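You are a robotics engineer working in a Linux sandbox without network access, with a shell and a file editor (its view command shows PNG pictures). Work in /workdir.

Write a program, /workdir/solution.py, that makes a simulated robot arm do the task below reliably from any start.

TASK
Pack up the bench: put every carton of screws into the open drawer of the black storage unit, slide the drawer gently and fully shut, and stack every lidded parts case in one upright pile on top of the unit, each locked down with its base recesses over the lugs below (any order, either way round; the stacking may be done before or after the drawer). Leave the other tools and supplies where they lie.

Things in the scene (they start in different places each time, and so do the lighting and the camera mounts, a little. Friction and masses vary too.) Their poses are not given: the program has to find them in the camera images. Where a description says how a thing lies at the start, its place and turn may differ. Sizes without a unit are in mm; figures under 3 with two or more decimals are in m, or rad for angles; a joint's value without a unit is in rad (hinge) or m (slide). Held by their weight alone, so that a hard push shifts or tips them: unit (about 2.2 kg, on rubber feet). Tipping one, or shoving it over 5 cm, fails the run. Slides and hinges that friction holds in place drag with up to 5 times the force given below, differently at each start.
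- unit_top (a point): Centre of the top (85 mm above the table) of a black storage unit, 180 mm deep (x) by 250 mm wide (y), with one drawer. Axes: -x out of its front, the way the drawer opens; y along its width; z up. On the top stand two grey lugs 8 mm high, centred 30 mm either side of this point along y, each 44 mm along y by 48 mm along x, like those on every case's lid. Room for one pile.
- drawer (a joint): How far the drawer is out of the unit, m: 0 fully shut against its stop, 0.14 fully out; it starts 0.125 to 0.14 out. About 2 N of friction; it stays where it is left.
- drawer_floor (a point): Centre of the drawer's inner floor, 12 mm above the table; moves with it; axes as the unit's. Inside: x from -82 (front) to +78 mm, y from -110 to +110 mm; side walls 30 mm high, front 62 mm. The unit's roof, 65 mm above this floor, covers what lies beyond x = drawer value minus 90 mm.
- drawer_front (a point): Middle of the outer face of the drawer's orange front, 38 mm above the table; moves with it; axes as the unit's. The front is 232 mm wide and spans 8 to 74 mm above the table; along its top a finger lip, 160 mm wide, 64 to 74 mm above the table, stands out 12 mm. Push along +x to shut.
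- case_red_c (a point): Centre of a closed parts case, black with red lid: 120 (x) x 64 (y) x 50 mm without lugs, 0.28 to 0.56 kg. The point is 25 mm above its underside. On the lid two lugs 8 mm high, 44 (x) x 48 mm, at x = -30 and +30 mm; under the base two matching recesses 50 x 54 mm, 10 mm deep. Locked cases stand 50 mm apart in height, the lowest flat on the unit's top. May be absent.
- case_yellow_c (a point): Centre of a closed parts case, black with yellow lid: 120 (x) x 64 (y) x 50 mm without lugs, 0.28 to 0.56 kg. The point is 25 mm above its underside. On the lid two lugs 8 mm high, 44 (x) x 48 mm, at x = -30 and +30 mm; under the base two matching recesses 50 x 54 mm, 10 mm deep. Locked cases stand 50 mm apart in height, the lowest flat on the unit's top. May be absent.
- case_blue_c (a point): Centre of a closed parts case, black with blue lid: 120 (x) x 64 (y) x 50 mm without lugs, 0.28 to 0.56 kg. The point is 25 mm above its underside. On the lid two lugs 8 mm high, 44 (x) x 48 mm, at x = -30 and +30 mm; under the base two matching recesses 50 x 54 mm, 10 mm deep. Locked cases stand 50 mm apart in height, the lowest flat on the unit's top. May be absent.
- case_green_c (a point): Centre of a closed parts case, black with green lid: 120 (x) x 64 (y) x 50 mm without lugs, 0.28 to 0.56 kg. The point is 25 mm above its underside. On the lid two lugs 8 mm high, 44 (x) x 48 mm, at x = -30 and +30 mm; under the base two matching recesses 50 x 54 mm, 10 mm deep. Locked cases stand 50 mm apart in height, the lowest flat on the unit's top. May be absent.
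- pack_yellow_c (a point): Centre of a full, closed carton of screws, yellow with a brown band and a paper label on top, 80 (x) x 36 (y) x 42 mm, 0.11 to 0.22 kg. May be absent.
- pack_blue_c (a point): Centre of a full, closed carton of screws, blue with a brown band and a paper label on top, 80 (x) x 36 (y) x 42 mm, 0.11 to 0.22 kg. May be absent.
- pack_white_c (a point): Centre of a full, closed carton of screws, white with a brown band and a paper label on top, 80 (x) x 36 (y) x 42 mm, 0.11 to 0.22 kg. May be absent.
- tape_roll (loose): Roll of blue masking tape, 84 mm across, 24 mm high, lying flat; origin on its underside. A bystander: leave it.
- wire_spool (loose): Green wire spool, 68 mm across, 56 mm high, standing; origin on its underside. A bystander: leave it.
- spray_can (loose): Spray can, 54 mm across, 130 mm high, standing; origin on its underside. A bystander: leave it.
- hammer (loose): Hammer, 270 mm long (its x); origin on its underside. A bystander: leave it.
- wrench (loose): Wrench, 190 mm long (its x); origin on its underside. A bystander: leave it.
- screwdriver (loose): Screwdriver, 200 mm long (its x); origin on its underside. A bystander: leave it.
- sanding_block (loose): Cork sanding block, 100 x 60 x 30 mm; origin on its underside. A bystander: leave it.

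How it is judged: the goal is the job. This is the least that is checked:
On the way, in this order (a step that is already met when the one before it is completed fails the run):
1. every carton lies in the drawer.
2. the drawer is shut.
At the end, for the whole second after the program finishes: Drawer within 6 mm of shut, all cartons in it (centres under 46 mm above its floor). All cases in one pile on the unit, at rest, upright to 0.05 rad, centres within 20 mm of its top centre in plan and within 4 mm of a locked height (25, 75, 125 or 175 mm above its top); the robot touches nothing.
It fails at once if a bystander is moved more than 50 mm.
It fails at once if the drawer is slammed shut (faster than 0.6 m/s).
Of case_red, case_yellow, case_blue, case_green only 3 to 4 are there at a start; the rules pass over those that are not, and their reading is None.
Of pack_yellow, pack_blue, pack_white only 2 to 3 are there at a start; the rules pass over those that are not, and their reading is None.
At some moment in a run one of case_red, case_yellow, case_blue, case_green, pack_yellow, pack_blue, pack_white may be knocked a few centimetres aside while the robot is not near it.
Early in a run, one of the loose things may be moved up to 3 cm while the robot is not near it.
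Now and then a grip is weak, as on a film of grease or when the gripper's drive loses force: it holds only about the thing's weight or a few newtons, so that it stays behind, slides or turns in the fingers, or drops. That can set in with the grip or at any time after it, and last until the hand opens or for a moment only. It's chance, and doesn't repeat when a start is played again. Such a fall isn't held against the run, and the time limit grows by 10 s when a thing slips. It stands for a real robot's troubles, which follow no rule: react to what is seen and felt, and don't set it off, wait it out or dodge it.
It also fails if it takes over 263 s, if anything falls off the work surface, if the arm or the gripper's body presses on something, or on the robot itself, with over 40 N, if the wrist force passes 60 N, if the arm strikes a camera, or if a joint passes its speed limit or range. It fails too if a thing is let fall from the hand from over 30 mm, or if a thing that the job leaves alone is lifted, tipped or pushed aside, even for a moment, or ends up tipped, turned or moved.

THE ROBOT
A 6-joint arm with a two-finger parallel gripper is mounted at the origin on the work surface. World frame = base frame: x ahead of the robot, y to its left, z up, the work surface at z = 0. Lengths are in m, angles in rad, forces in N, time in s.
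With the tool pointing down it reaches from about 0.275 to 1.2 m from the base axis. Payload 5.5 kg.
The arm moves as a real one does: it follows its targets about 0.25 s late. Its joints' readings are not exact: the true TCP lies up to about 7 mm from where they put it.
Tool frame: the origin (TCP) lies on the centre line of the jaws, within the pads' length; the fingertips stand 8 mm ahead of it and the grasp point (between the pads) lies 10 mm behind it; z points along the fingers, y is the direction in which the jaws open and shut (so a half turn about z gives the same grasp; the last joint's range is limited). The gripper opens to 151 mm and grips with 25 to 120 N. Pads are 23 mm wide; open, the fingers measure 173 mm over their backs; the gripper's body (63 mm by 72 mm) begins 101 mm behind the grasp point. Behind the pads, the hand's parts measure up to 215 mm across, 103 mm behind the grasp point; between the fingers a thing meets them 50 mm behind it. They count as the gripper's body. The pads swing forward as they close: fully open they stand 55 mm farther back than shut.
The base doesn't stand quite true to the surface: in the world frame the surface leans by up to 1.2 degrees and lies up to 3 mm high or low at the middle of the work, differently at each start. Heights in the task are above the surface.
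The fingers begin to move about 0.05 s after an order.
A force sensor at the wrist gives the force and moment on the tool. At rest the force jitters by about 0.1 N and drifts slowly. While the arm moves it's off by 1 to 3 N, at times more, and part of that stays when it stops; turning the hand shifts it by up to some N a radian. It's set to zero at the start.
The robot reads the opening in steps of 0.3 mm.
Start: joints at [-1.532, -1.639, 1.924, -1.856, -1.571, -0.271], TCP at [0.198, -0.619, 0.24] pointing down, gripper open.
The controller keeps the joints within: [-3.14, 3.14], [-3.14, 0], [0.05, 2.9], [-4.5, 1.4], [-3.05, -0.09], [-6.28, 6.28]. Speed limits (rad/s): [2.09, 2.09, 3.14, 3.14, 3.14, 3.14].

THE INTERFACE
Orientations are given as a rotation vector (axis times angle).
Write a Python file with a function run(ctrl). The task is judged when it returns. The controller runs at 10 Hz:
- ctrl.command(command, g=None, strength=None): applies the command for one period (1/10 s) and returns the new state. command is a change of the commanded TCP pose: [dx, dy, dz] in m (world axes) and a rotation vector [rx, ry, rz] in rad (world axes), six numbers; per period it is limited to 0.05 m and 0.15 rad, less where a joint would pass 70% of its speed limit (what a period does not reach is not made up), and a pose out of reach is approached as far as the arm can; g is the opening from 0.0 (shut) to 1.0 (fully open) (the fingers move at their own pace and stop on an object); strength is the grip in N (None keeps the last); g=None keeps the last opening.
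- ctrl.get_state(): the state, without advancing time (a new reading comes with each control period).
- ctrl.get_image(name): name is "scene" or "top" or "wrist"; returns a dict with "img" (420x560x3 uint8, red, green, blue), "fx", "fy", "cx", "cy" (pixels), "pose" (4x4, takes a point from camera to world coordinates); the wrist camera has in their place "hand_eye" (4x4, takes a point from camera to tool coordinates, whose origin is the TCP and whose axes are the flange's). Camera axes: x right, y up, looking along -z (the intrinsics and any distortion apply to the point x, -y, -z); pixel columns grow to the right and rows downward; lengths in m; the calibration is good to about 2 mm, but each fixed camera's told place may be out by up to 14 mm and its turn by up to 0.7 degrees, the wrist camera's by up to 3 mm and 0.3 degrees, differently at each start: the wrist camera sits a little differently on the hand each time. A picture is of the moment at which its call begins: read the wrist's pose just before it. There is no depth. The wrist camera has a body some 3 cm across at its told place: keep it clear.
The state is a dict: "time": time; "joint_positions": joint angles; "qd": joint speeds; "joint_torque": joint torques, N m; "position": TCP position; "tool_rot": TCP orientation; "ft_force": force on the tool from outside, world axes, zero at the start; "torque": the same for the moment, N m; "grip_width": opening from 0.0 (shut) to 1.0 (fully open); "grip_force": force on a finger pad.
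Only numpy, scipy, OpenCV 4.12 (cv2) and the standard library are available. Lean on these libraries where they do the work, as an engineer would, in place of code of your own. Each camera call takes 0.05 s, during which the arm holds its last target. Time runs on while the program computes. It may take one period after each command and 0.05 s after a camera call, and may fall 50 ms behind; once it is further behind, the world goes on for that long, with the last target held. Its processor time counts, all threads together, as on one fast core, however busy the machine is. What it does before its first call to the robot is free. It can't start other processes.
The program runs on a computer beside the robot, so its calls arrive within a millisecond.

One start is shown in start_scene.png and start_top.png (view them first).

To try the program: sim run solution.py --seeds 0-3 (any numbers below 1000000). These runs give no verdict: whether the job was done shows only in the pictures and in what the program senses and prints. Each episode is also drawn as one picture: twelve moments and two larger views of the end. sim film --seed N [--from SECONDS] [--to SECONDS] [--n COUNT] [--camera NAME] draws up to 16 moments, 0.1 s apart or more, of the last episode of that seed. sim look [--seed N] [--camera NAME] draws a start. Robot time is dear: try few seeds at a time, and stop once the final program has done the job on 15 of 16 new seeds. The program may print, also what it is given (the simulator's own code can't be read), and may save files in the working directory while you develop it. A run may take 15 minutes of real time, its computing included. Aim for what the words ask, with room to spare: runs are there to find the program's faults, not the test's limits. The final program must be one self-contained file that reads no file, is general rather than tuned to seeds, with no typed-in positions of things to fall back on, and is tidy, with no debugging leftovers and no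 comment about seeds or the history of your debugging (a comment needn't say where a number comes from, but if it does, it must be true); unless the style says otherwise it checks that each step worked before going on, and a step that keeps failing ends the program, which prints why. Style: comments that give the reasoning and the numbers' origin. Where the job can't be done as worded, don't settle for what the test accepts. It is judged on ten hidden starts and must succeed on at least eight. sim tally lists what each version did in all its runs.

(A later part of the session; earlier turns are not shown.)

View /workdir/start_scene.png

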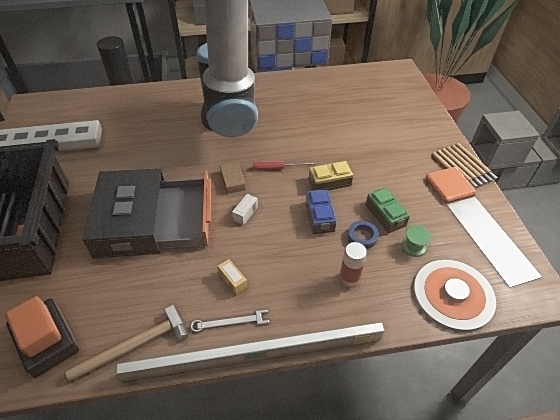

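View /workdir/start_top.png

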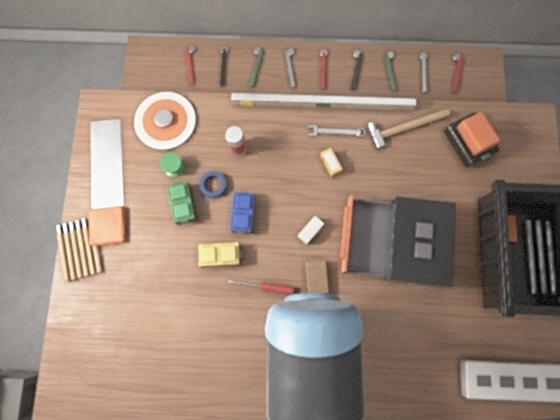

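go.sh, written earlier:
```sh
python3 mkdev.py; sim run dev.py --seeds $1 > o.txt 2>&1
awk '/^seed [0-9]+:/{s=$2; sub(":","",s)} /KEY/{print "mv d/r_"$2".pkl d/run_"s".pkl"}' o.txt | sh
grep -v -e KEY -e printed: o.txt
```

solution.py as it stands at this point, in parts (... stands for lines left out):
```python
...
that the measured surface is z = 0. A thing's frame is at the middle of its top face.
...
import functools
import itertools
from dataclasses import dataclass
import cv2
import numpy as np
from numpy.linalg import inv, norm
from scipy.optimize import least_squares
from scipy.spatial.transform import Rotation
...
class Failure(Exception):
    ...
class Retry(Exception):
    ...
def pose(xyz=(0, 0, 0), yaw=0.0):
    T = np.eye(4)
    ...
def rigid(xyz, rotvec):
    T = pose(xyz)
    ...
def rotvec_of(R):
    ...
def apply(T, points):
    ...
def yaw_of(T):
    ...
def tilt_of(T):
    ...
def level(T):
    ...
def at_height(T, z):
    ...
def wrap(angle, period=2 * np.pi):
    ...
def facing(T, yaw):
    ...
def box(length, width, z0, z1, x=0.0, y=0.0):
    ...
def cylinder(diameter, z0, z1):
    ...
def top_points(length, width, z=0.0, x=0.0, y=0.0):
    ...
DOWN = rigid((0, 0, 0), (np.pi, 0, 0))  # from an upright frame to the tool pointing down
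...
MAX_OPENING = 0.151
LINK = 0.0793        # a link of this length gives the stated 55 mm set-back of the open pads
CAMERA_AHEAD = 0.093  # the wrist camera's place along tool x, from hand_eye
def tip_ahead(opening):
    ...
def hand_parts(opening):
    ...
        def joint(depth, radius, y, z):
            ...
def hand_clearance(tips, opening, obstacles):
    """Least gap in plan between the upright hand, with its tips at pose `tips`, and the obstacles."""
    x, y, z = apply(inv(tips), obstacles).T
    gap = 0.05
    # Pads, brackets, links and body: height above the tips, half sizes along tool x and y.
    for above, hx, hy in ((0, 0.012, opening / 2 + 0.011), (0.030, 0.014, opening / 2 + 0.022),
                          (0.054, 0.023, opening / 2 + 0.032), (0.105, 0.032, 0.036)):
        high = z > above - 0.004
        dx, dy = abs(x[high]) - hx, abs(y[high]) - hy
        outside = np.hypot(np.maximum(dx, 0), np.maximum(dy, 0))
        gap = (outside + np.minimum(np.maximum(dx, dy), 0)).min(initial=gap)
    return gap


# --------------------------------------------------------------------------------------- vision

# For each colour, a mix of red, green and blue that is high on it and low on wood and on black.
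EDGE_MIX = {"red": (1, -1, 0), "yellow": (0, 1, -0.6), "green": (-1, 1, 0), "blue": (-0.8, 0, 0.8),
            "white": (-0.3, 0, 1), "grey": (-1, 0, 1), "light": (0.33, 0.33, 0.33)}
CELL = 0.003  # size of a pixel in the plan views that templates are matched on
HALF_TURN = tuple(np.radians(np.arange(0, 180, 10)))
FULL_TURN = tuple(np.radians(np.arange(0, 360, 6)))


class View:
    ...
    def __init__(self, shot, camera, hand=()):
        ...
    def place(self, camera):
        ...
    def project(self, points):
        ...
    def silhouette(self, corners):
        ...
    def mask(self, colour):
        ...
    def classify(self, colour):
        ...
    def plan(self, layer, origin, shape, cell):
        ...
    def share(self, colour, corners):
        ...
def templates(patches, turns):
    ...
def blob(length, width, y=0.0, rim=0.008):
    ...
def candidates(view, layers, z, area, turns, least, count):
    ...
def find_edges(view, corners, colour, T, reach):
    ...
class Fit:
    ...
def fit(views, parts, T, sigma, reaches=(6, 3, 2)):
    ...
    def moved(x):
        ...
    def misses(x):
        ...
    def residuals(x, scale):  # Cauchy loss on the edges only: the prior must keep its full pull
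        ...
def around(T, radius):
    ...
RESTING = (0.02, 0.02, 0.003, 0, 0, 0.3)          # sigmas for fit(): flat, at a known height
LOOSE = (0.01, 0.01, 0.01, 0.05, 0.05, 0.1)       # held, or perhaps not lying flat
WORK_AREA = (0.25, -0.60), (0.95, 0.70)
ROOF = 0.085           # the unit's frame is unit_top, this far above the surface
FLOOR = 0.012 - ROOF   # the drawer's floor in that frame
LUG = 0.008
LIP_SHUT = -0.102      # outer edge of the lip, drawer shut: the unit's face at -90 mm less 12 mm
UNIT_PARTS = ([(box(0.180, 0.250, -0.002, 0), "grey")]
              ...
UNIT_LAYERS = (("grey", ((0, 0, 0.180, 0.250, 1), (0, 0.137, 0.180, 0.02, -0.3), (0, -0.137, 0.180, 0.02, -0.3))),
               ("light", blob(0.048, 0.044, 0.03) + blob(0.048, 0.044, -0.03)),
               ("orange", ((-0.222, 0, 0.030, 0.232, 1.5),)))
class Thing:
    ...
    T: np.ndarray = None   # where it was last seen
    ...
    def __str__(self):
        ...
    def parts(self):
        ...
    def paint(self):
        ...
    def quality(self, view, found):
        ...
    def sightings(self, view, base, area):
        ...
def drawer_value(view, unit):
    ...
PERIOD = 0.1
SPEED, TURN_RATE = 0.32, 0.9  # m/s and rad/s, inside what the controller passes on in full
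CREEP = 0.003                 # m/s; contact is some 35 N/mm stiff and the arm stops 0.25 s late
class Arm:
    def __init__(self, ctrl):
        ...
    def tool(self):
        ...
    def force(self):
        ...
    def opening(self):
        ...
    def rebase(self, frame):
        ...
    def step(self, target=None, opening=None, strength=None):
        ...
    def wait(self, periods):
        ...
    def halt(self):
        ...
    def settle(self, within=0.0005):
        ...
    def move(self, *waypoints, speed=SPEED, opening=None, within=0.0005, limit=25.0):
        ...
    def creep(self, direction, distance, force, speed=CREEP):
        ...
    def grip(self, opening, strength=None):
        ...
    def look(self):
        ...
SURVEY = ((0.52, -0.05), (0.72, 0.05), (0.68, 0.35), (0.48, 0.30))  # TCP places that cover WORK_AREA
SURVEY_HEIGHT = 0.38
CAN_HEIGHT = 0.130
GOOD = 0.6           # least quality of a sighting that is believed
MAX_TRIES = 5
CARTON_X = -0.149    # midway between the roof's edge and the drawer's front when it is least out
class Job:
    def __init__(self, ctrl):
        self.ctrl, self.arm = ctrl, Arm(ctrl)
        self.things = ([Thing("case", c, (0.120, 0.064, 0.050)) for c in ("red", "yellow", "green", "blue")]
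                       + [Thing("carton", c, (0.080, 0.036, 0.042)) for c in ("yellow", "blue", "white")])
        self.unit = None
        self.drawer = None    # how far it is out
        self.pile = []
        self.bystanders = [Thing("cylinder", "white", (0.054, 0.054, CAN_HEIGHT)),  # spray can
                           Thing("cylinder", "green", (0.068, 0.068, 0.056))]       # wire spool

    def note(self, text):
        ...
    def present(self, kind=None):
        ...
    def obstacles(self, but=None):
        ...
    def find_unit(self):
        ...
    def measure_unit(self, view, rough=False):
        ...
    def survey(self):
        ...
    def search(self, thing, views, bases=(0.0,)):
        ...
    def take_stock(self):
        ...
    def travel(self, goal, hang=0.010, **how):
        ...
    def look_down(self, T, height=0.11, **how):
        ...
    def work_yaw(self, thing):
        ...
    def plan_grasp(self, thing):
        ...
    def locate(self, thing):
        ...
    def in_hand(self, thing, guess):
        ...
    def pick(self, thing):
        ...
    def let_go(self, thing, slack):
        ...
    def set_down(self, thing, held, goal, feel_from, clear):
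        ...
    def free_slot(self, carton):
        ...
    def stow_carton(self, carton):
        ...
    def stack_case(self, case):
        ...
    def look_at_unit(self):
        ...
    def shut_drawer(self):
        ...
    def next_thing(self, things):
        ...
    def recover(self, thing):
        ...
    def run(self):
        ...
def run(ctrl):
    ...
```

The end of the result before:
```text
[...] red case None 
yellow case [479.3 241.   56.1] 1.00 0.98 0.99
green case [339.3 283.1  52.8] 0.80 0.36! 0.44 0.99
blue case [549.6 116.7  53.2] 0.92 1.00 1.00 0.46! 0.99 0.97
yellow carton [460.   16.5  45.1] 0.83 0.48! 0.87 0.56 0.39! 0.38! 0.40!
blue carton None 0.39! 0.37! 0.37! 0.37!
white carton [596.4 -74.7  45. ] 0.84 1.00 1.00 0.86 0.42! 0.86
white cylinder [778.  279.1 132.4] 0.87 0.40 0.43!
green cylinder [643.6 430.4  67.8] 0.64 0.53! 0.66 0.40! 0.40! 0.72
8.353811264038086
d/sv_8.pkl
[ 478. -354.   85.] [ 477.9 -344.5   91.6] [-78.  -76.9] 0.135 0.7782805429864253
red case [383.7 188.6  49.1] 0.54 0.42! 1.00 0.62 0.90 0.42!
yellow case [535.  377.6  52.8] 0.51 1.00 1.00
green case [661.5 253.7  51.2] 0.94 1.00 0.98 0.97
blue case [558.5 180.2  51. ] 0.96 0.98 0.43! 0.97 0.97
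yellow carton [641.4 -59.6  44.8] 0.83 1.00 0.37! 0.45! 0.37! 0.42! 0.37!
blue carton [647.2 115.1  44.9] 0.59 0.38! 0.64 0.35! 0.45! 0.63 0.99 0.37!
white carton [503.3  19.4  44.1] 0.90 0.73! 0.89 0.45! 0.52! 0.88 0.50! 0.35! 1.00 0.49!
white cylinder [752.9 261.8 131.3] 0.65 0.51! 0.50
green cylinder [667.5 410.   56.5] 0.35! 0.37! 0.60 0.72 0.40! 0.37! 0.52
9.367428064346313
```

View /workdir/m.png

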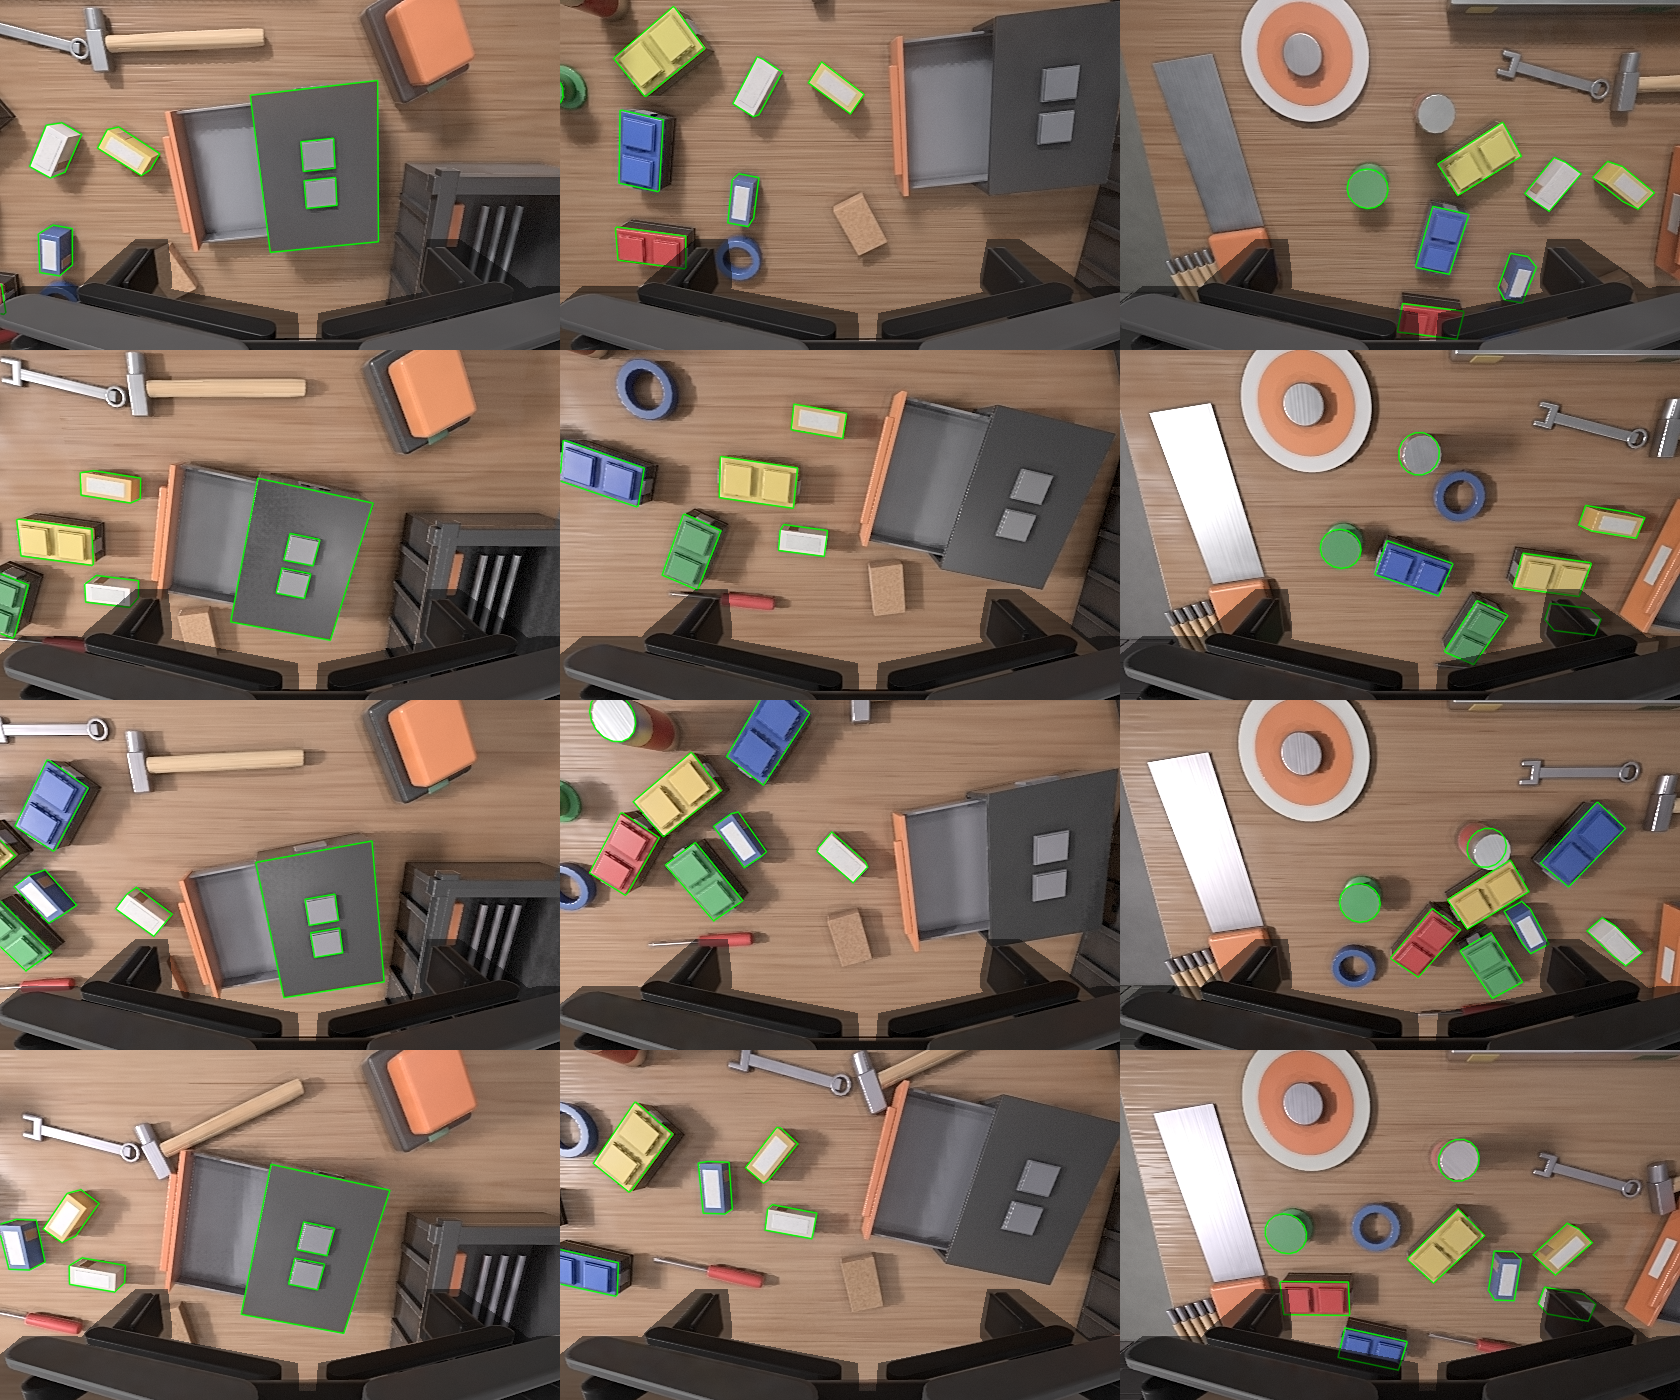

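```bash
cd /workdir; python3 - <<'E'
s=open('solution.py').read()
s=s.replace('Thing("cylinder", "white", (0.054','Thing("cylinder", "grey", (0.054').replace('"grey": (-1, 0, 1)','"grey": (-0.9, 0, 1)')
open('solution.py','w').write(s)
E
python3 t3.py | grep -e 'grey cyl' -e '^\['; time sh go.sh 1-2
```

```text
[ 580. -336.   85.] [ 591.3 -354.7   92.4] [-84.  -83.6] 0.129 0.7054263565891473
grey cylinder [741.2 308.4 124.7] 0.67 0.38! 0.68 0.47!
[ 532. -321.   85.] [ 516.3 -323.4   79.6] [-102.  -102.4] 0.1345 0.6196581196581197
grey cylinder [753.9 327.5 134.3] 0.81 0.87 0.57! 0.38! 0.37!
[ 502. -381.   85.] [ 499.1 -368.1   82.5] [-78.  -79.4] 0.1275 0.7327586206896551
grey cylinder [693.6 229.7 133.1] 0.64 0.78 0.67! 0.80
[ 523. -342.   85.] [ 537.3 -344.1   87.6] [-102.  -102.1] 0.1355 0.6775510204081633
grey cylinder [746.3 277.1 129.7] 0.65 0.46! 0.71
[ 475. -366.   85.] [ 483.9 -370.7   75.3] [-96.  -94.4] 0.1285 0.6017699115044248
grey cylinder [783.5 299.9 132.9] 0.75 0.42! 0.78 0.54!
[ 511. -369.   85.] [ 511.9 -363.5   94.5] [-90.  -93.7] 0.139 0.6666666666666666
grey cylinder [746.  261.9 131.6] 0.84 0.74 0.58!
[ 460. -366.   85.] [ 457.1 -366.3   83.8] [-96.  -97.9] 0.1305 0.7538461538461538
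grey cylinder [778.9 271.3 116.8] 0.78 0.39! 0.73! 0.87 0.45!
[ 478. -354.   85.] [ 477.7 -344.    93.3] [-78.  -76.9] 0.1335 0.7387387387387387
grey cylinder [751.8 261.6 127.4] 0.65 0.53! 0.51! 0.81
seed 1: ran (216.65 s, 6.65 s of it while the program computed)
  peaks (forces smoothed over 0.04 s; joint_speed as a share of its limit): {'wrist_N': 21.9, 'joint_speed': 0.39}
     11.0 s  found red case, yellow case, blue case, yellow carton, blue carton, white carton
     33.1 s  left 8.5 q 1.00 off [ 0.6  0.9 -1.2] tilt 0.4
     33.1 s  blue carton put away
     49.1 s  left -2.1 q 1.00 off [ 1.   1.  -1.3] tilt 1.0
     49.1 s  white carton put away
     66.1 s  left -2.0 q 1.00 off [ 0.8  0.5 -0.8] tilt 1.1
     66.1 s  yellow carton put away
     68.9 s  drawer 131.0 unit [ 589.5 -357.2   83.9]
     84.2 s  pushed to -110.1 [-2.44076456 15.12058825 -0.07986375]
     90.3 s  drawer 0.5 unit [ 589.1 -357.4   83.5]
    113.5 s  left -1.5 q 1.00 off [-0.3  0.4 -0.7] tilt 0.6 yaw -0.2
    113.5 s  blue case put away
    120.8 s  red case: the hand ran into something
    140.1 s  red case: the hand ran into something
    159.4 s  red case: the hand ran into something
    194.5 s  left -0.4 q 1.00 off [-0.7 -0.1  0.3] tilt 0.3 yaw 0.0
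    194.5 s  red case put away
    214.9 s  stopped: the yellow case could not be put away
seed 2: ran (138.17 s, 4.92 s of it while the program computed)
  peaks (forces smoothed over 0.04 s; joint_speed as a share of its limit): {'wrist_N': 20.53, 'joint_speed': 0.46}
     10.8 s  found yellow case, green case, blue case, yellow carton, white carton
     30.7 s  left 0.9 q 1.00 off [2.7 0.9 1.3] tilt 1.5
     30.7 s  yellow carton put away
     46.5 s  left 1.5 q 0.97 off [4.2 0.3 4. ] tilt 1.8
     46.5 s  white carton put away
     49.3 s  drawer 119.0 unit [ 519.2 -323.2   85.8]
     63.0 s  pushed to -113.7 [ 5.61441863 10.10655208  1.08140929]
     69.1 s  drawer 0.0 unit [ 519.3 -323.    86.3]
     90.8 s  left -0.1 q 1.00 off [-1.3 -0.2  1. ] tilt 2.1 yaw -0.0
     90.8 s  yellow case put away
    113.9 s  left -0.8 q 1.00 off [ 0.3 -0.2 -0.8] tilt 0.4 yaw 0.1
    113.9 s  blue case put away
    136.8 s  left -1.8 q 0.99 off [ 0.3 -0.5 -2. ] tilt 0.4 yaw 0.2
    136.8 s  green case put away
    136.8 s  done
seed 1 drawn, picture: /workdir/pics/film_20_1.png
seed 2 drawn, picture: /workdir/pics/film_20_2.png
2 run

real	4m8.478s
user	0m0.045s
sys	0m0.025s
```

View /workdir/pics/film_20_2.png

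```bash
cd /workdir; cat > show.py <<'E'
import sys,pickle,cv2,numpy as np
I,S=pickle.load(open(f'd/run_{sys.argv[1]}.pkl','rb'));a,b=map(float,sys.argv[2:4])
W=[]
for n,s,im,w in I:
    if a<=s['time']<=b:
        o=im['img'][:350,:,::-1].copy();cv2.putText(o,'%.1f %s'%(s['time'],w),(5,20),0,.6,(0,255,255),2);W.append(o)
W=W[:16];k=3 if len(W)<=12 else 4
while len(W)%k:W.append(W[0]*0)
cv2.imwrite('m.png',np.vstack([np.hstack(W[i:i+k]) for i in range(0,len(W),k)]))
E
cat > tr.py <<'E'
import sys,pickle,numpy as np
from scipy.spatial.transform import Rotation as R
np.set_printoptions(precision=1,suppress=True)
I,S=pickle.load(open(f'd/run_{sys.argv[1]}.pkl','rb'));a,b=map(float,sys.argv[2:4]);k=int(sys.argv[4]) if len(sys.argv)>4 else 1
for s in [s for s in S if a<=s['time']<=b][::k]:
    M=R.from_rotvec(s['tool_rot']).as_matrix()
    print('%.2f'%s['time'],s['position']*1e3,'%.0f'%np.degrees(np.arctan2(M[1,0],M[0,0])),s['ft_force'],'w%.1f f%.0f'%(s['grip_width']*151,s['grip_force']))
E
python3 show.py 1 90 122; python3 tr.py 1 117 123 2; python3 tr.py 1 78 85 2;python3 tr.py 1 18 32 3
```

View /workdir/m.png

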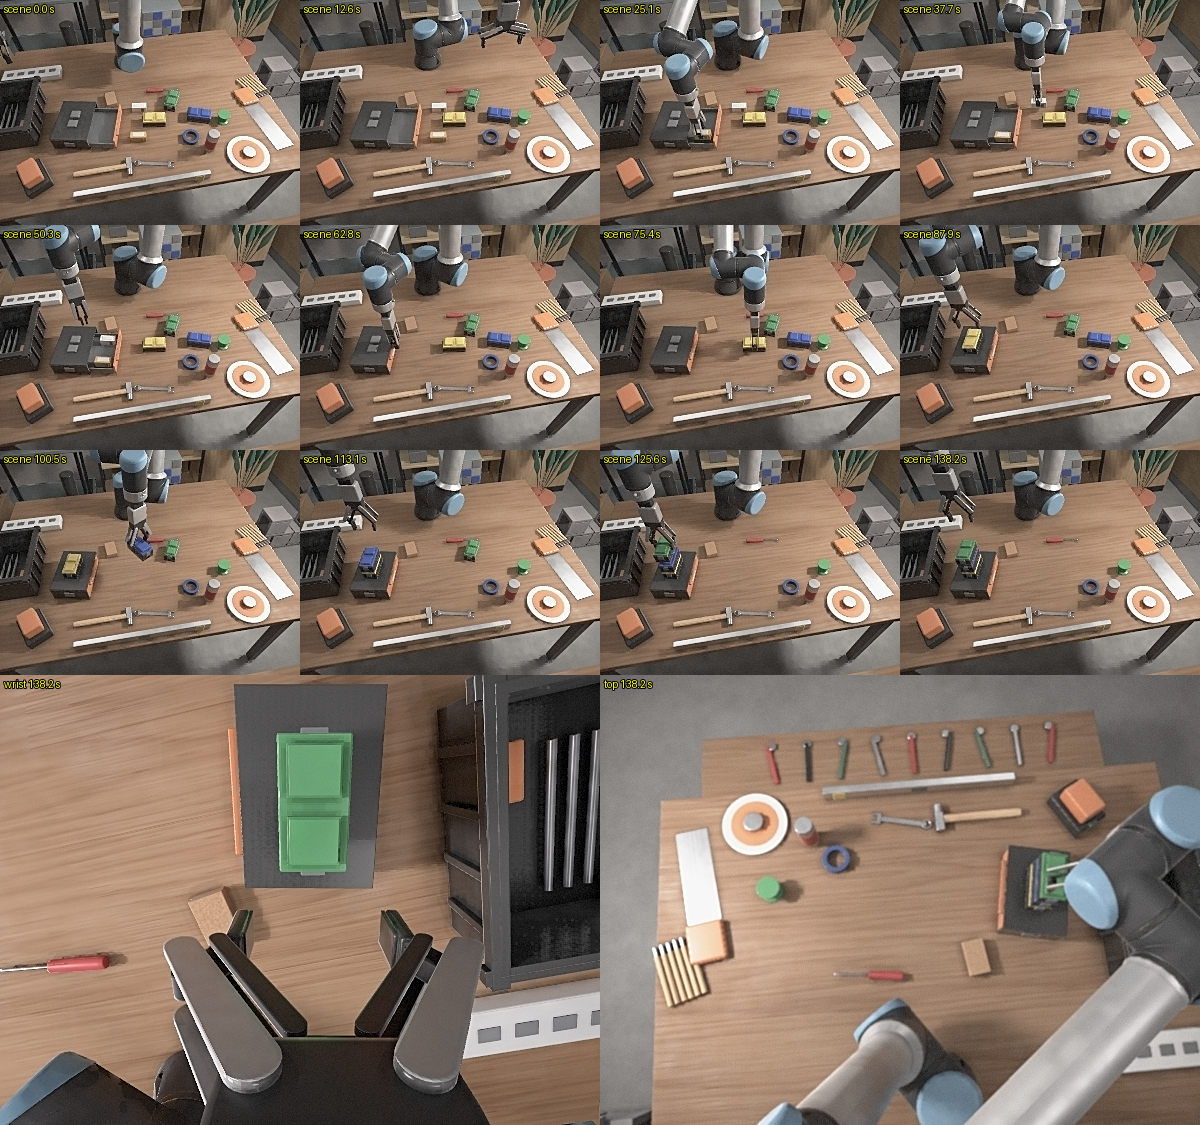

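```text
117.01 [336.1 236.7 168. ] 82 [ 0.1  0.4 -0.1] w81.9 f0
117.21 [338.1 252.8 168. ] 82 [-0.4  0.7 -0.2] w81.9 f0
117.41 [340.5 273.8 167.8] 81 [-0.5  2.2 -0.1] w81.9 f0
117.61 [341.6 285.5 167.6] 81 [0.2 1.5 0.6] w81.9 f0
117.81 [341.9 289.  167.5] 81 [0.2 1.  0.1] w81.9 f0
118.01 [342.1 289.8 163.5] 81 [-0.2  1.9  1.4] w81.9 f0
118.21 [342.2 289.9 146.8] 81 [0.9 0.8 1.4] w81.9 f0
118.41 [342.1 289.8 117.8] 81 [ 0.4  0.8 -0.1] w81.9 f0
118.61 [341.5 289.4  91.9] 81 [ 0.8  1.4 -0.4] w81.9 f0
118.81 [341.1 289.2  79.2] 81 [-0.4  0.5 -0.2] w81.9 f0
119.01 [341.1 289.2  72.8] 81 [0.3 1.1 0.5] w81.9 f0
119.21 [341.  289.1  64.5] 81 [0.3 1.1 1. ] w81.9 f0
119.41 [340.9 289.   53.8] 81 [-0.   1.7  0.2] w81.9 f0
119.61 [340.7 288.9  43.6] 81 [-0.3  0.9 -0.3] w81.9 f0
119.81 [340.6 288.8  37.3] 81 [-0.2  0.4  0.2] w81.9 f0
120.01 [340.6 288.8  35.1] 81 [-0.2  0.7  0.3] w81.9 f0
120.21 [341.3 289.   35.2] 81 [-0.6  0.6 19.8] w62.0 f83
120.41 [341.6 289.1  35.4] 81 [-3.3 -1.4 18.3] w62.0 f84
120.61 [340.4 288.8  35.9] 81 [-0.7  0.7 -4.5] w61.7 f86
120.81 [340.4 288.8  38.6] 81 [ 0.1  0.9 -3.6] w61.7 f86
121.01 [340.1 288.7  36.7] 81 [ 0.4  0.9 -3.9] w61.7 f86
121.21 [340.3 288.7  35.6] 81 [-1.9  0.1  5. ] w61.7 f87
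121.41 [340.4 288.8  35.3] 81 [-0.1  1.1  0.3] w68.2 f0
121.61 [340.3 288.7  35.4] 81 [-0.1  1.3  0.1] w81.9 f0
121.81 [340.2 288.7  37. ] 81 [-0.   0.9 -0.4] w81.9 f0
122.01 [340.4 288.9  51.3] 81 [-0.1 -0.4 -0.7] w81.9 f0
122.21 [341.8 289.5  87.8] 81 [ 1.6 -0.2 -0.1] w81.9 f0
122.41 [345.2 290.  133.1] 80 [-1.5  1.3  0.1] w81.9 f0
122.61 [354.5 289.7 162.9] 76 [-0.7  1.1  0.1] w81.9 f0
122.81 [371.2 288.9 173. ] 68 [-0.3  1.7  0. ] w81.9 f0
78.06 [ 576.6 -235.9   71.1] 96 [-1.5  8.6  0.2] w-0.0 f4
78.26 [ 576.6 -235.9   71.1] 96 [-1.6  8.4  0.1] w-0.0 f4
78.46 [ 576.6 -235.9   71.1] 96 [-1.5  8.6  0.2] w-0.0 f4
78.66 [ 576.6 -235.9   71.1] 96 [-1.6  8.4  0.2] w-0.0 f4
78.86 [ 576.6 -235.9   71.1] 96 [-1.6  8.4  0.1] w-0.0 f4
79.06 [ 576.6 -236.    71.1] 96 [-1.4  8.6 -0.9] w-0.0 f4
79.26 [ 576.6 -236.3   71.2] 96 [-1.   8.5 -2.8] w-0.0 f4
79.46 [ 576.7 -236.5   71.2] 96 [-0.9  8.7 -4. ] w-0.0 f4
79.66 [ 576.7 -236.6   71.2] 96 [-1.   8.6 -4.5] w-0.0 f4
79.86 [ 576.7 -236.6   71.2] 96 [-0.9  8.6 -4.5] w-0.0 f4
80.06 [ 576.7 -236.6   71.2] 96 [-1.   8.7 -4.5] w-0.0 f4
80.26 [ 576.7 -236.9   71.2] 96 [-1.   8.8 -4.6] w-0.0 f4
80.46 [ 576.7 -237.4   71.2] 96 [-0.8  8.5 -4.6] w-0.0 f4
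80.66 [ 576.8 -237.7   71.2] 96 [-1.   8.7 -4.8] w-0.0 f4
80.86 [ 576.8 -238.    71.2] 96 [-0.9  8.9 -4.9] w-0.0 f4
81.06 [ 576.9 -238.6   71.2] 96 [-0.8  8.9 -4.7] w-0.0 f4
81.26 [ 577.  -239.1   71.2] 96 [-1.   8.3 -4.3] w-0.0 f4
81.46 [ 577.  -239.7   71.2] 96 [-0.9  8.6 -4.7] w-0.0 f4
81.66 [ 577.1 -240.3   71.3] 96 [-1.1  8.9 -4.7] w-0.0 f4
81.86 [ 577.1 -240.9   71.2] 96 [-0.8  9.1 -4.6] w-0.0 f4
82.06 [ 577.2 -241.5   71.2] 96 [-1.   8.9 -4.6] w-0.0 f4
82.26 [ 577.3 -242.1   71.2] 96 [-1.1  8.8 -4.6] w-0.0 f4
82.46 [ 577.3 -242.7   71.2] 96 [-1.   8.9 -4.7] w-0.0 f4
82.66 [ 577.4 -243.3   71.2] 96 [-1.3  8.8 -4.6] w-0.0 f4
82.86 [ 577.4 -243.9   71.2] 96 [-1.1  8.9 -4.8] w-0.0 f4
83.06 [ 577.5 -244.5   71.2] 96 [-0.9  8.9 -4.9] w-0.0 f4
83.26 [ 577.6 -245.1   71.2] 96 [-0.5  8.9 -5.1] w-0.0 f4
83.46 [ 577.7 -245.7   71.2] 96 [-0.9  8.7 -5.4] w-0.0 f4
83.66 [ 577.7 -246.2   71.2] 96 [-1.1  9.  -5.1] w-0.0 f4
83.86 [ 577.8 -246.8   71.2] 96 [-1.1  9.1 -5.3] w-0.0 f4
84.06 [ 577.8 -247.2   71.2] 96 [-1.8 13.1 -2. ] w-0.0 f6
84.26 [ 577.8 -247.1   71.2] 96 [-2.1 13.2 -0.1] w-0.0 f6
84.46 [ 577.9 -246.5   71.5] 96 [-0.3  0.2 -0.2] w0.0 f0
84.66 [ 577.5 -241.1   71.7] 96 [-0.1  1.1  0.3] w-0.0 f0
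84.86 [ 576.7 -233.8   71.7] 96 [-0.4  0.7  0. ] w0.0 f0
18.01 [489.1 139.6 195.7] 146 [-0.8  0.8 -0.4] w53.9 f0
18.31 [489.9 124.  177.8] 161 [-0.   0.8 -0.8] w53.9 f0
18.61 [490.2 116.4 169.1] 167 [-0.2  0.8 -0. ] w53.9 f0
18.91 [490.3 115.2 167.7] 169 [-0.1  0.  -0.1] w53.9 f0
19.26 [489.3 115.1 167.6] 169 [ 0.6 -0.3 -0. ] w53.9 f0
19.56 [469.4 116.3 167.9] 169 [ 0.3  0.1 -0.4] w53.9 f0
19.86 [440.6 118.2 168.2] 169 [-0.9 -0.  -0.5] w53.9 f0
20.16 [433.  118.6 168.1] 169 [-0.6  0.7  0.2] w53.9 f0
20.46 [432.3 118.6 158.7] 169 [ 0.5  0.2 -0.3] w53.9 f0
20.76 [432.1 118.2 122.1] 169 [-0.7 -0.2 -0.4] w53.9 f0
21.06 [431.4 117.9  82.8] 169 [-0.8 -0.2 -0.4] w53.9 f0
21.36 [430.9 117.8  68. ] 169 [-0.5  0.4  0. ] w53.9 f0
21.66 [430.9 117.7  57.8] 169 [-0.4  0.6  0.6] w53.9 f0
21.96 [430.7 117.6  43.6] 169 [-0.8  0.4 -0.4] w53.9 f0
22.26 [430.5 117.5  33.7] 169 [0.2 0.5 0.1] w53.9 f0
22.56 [430.5 117.5  31.4] 169 [-0.2  0.3  0.3] w47.8 f0
22.86 [431.4 117.4  32. ] 169 [-4.5  1.1 17.2] w32.7 f82
23.16 [430.4 117.5  32.7] 169 [-0.4  0.3 -1.7] w32.7 f82
23.46 [430.5 117.6  40.8] 169 [-0.4  0.6 -1.3] w32.7 f82
23.81 [430.5 117.6  45.7] 169 [-0.2  0.1 -1.8] w32.7 f82
24.11 [430.7 117.8  62.7] 169 [-0.8  0.5 -2.6] w32.7 f82
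24.41 [433.8 117.  126.4] 168 [-0.3  1.2 -1.8] w32.7 f82
24.71 [449.5  95.4 182. ] 163 [-0.8  3.1 -0.7] w32.7 f82
25.01 [486.   42.6 195.6] 151 [ 0.6 -0.4 -1.6] w32.7 f82
25.31 [528.4 -19.3 197.4] 137 [-0.4  0.  -0.9] w32.7 f82
25.61 [571.4 -82.6 197.8] 122 [ 0.1  1.  -1.5] w32.7 f82
25.91 [ 613.8 -144.9  196.5] 108 [ 1.2  1.  -0.9] w32.7 f82
26.21 [ 641.6 -186.8  165.1] 98 [ 1.9  0.5 -0.9] w32.7 f82
26.51 [ 646.9 -196.7  105.7] 96 [-0.4  1.1 -3.6] w32.7 f82
26.81 [ 646.9 -197.7   83. ] 96 [-0.4  0.5 -1.4] w32.7 f82
27.11 [ 647.  -197.9   80.1] 96 [-0.3  0.5 -1.4] w32.7 f82
27.46 [ 647.  -198.    79.3] 96 [-0.5  0.7 -1.7] w32.7 f82
27.76 [ 646.9 -198.4   71.1] 96 [-0.6  0.6 -1. ] w32.7 f82
28.06 [ 646.6 -198.6   55.9] 96 [-0.3  0.8 -1.8] w32.7 f82
28.36 [ 646.5 -198.7   50.1] 96 [ 0.4  0.6 -1.6] w32.7 f82
28.66 [ 646.5 -198.7   49.3] 96 [ 0.1  0.5 -1.5] w32.7 f82
28.96 [ 646.5 -198.7   48.5] 96 [ 0.1  0.6 -1.6] w32.7 f82
29.26 [ 646.5 -198.7   47.6] 96 [ 0.1  0.9 -1.7] w32.7 f82
29.56 [ 646.5 -198.7   46.7] 96 [ 0.4  1.  -1.4] w32.7 f82
29.86 [ 646.5 -198.7   45.8] 96 [ 0.1  0.9 -1.2] w32.7 f82
30.16 [ 646.5 -198.7   44.9] 96 [-0.5  0.8 -1.4] w32.7 f82
30.46 [ 646.4 -198.7   44. ] 96 [-0.   1.1 -1.5] w32.7 f82
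30.76 [ 646.5 -198.8   43.2] 96 [-0.8  1.1  0.8] w32.7 f82
31.11 [ 646.6 -198.9   42.8] 96 [-0.1  1.2 -0.2] w39.1 f0
31.41 [ 646.6 -198.8   43.1] 96 [-0.1  0.9  0.1] w48.1 f0
31.71 [ 646.6 -198.6   58. ] 96 [-1.3  0.7 -1.5] w48.1 f0
```

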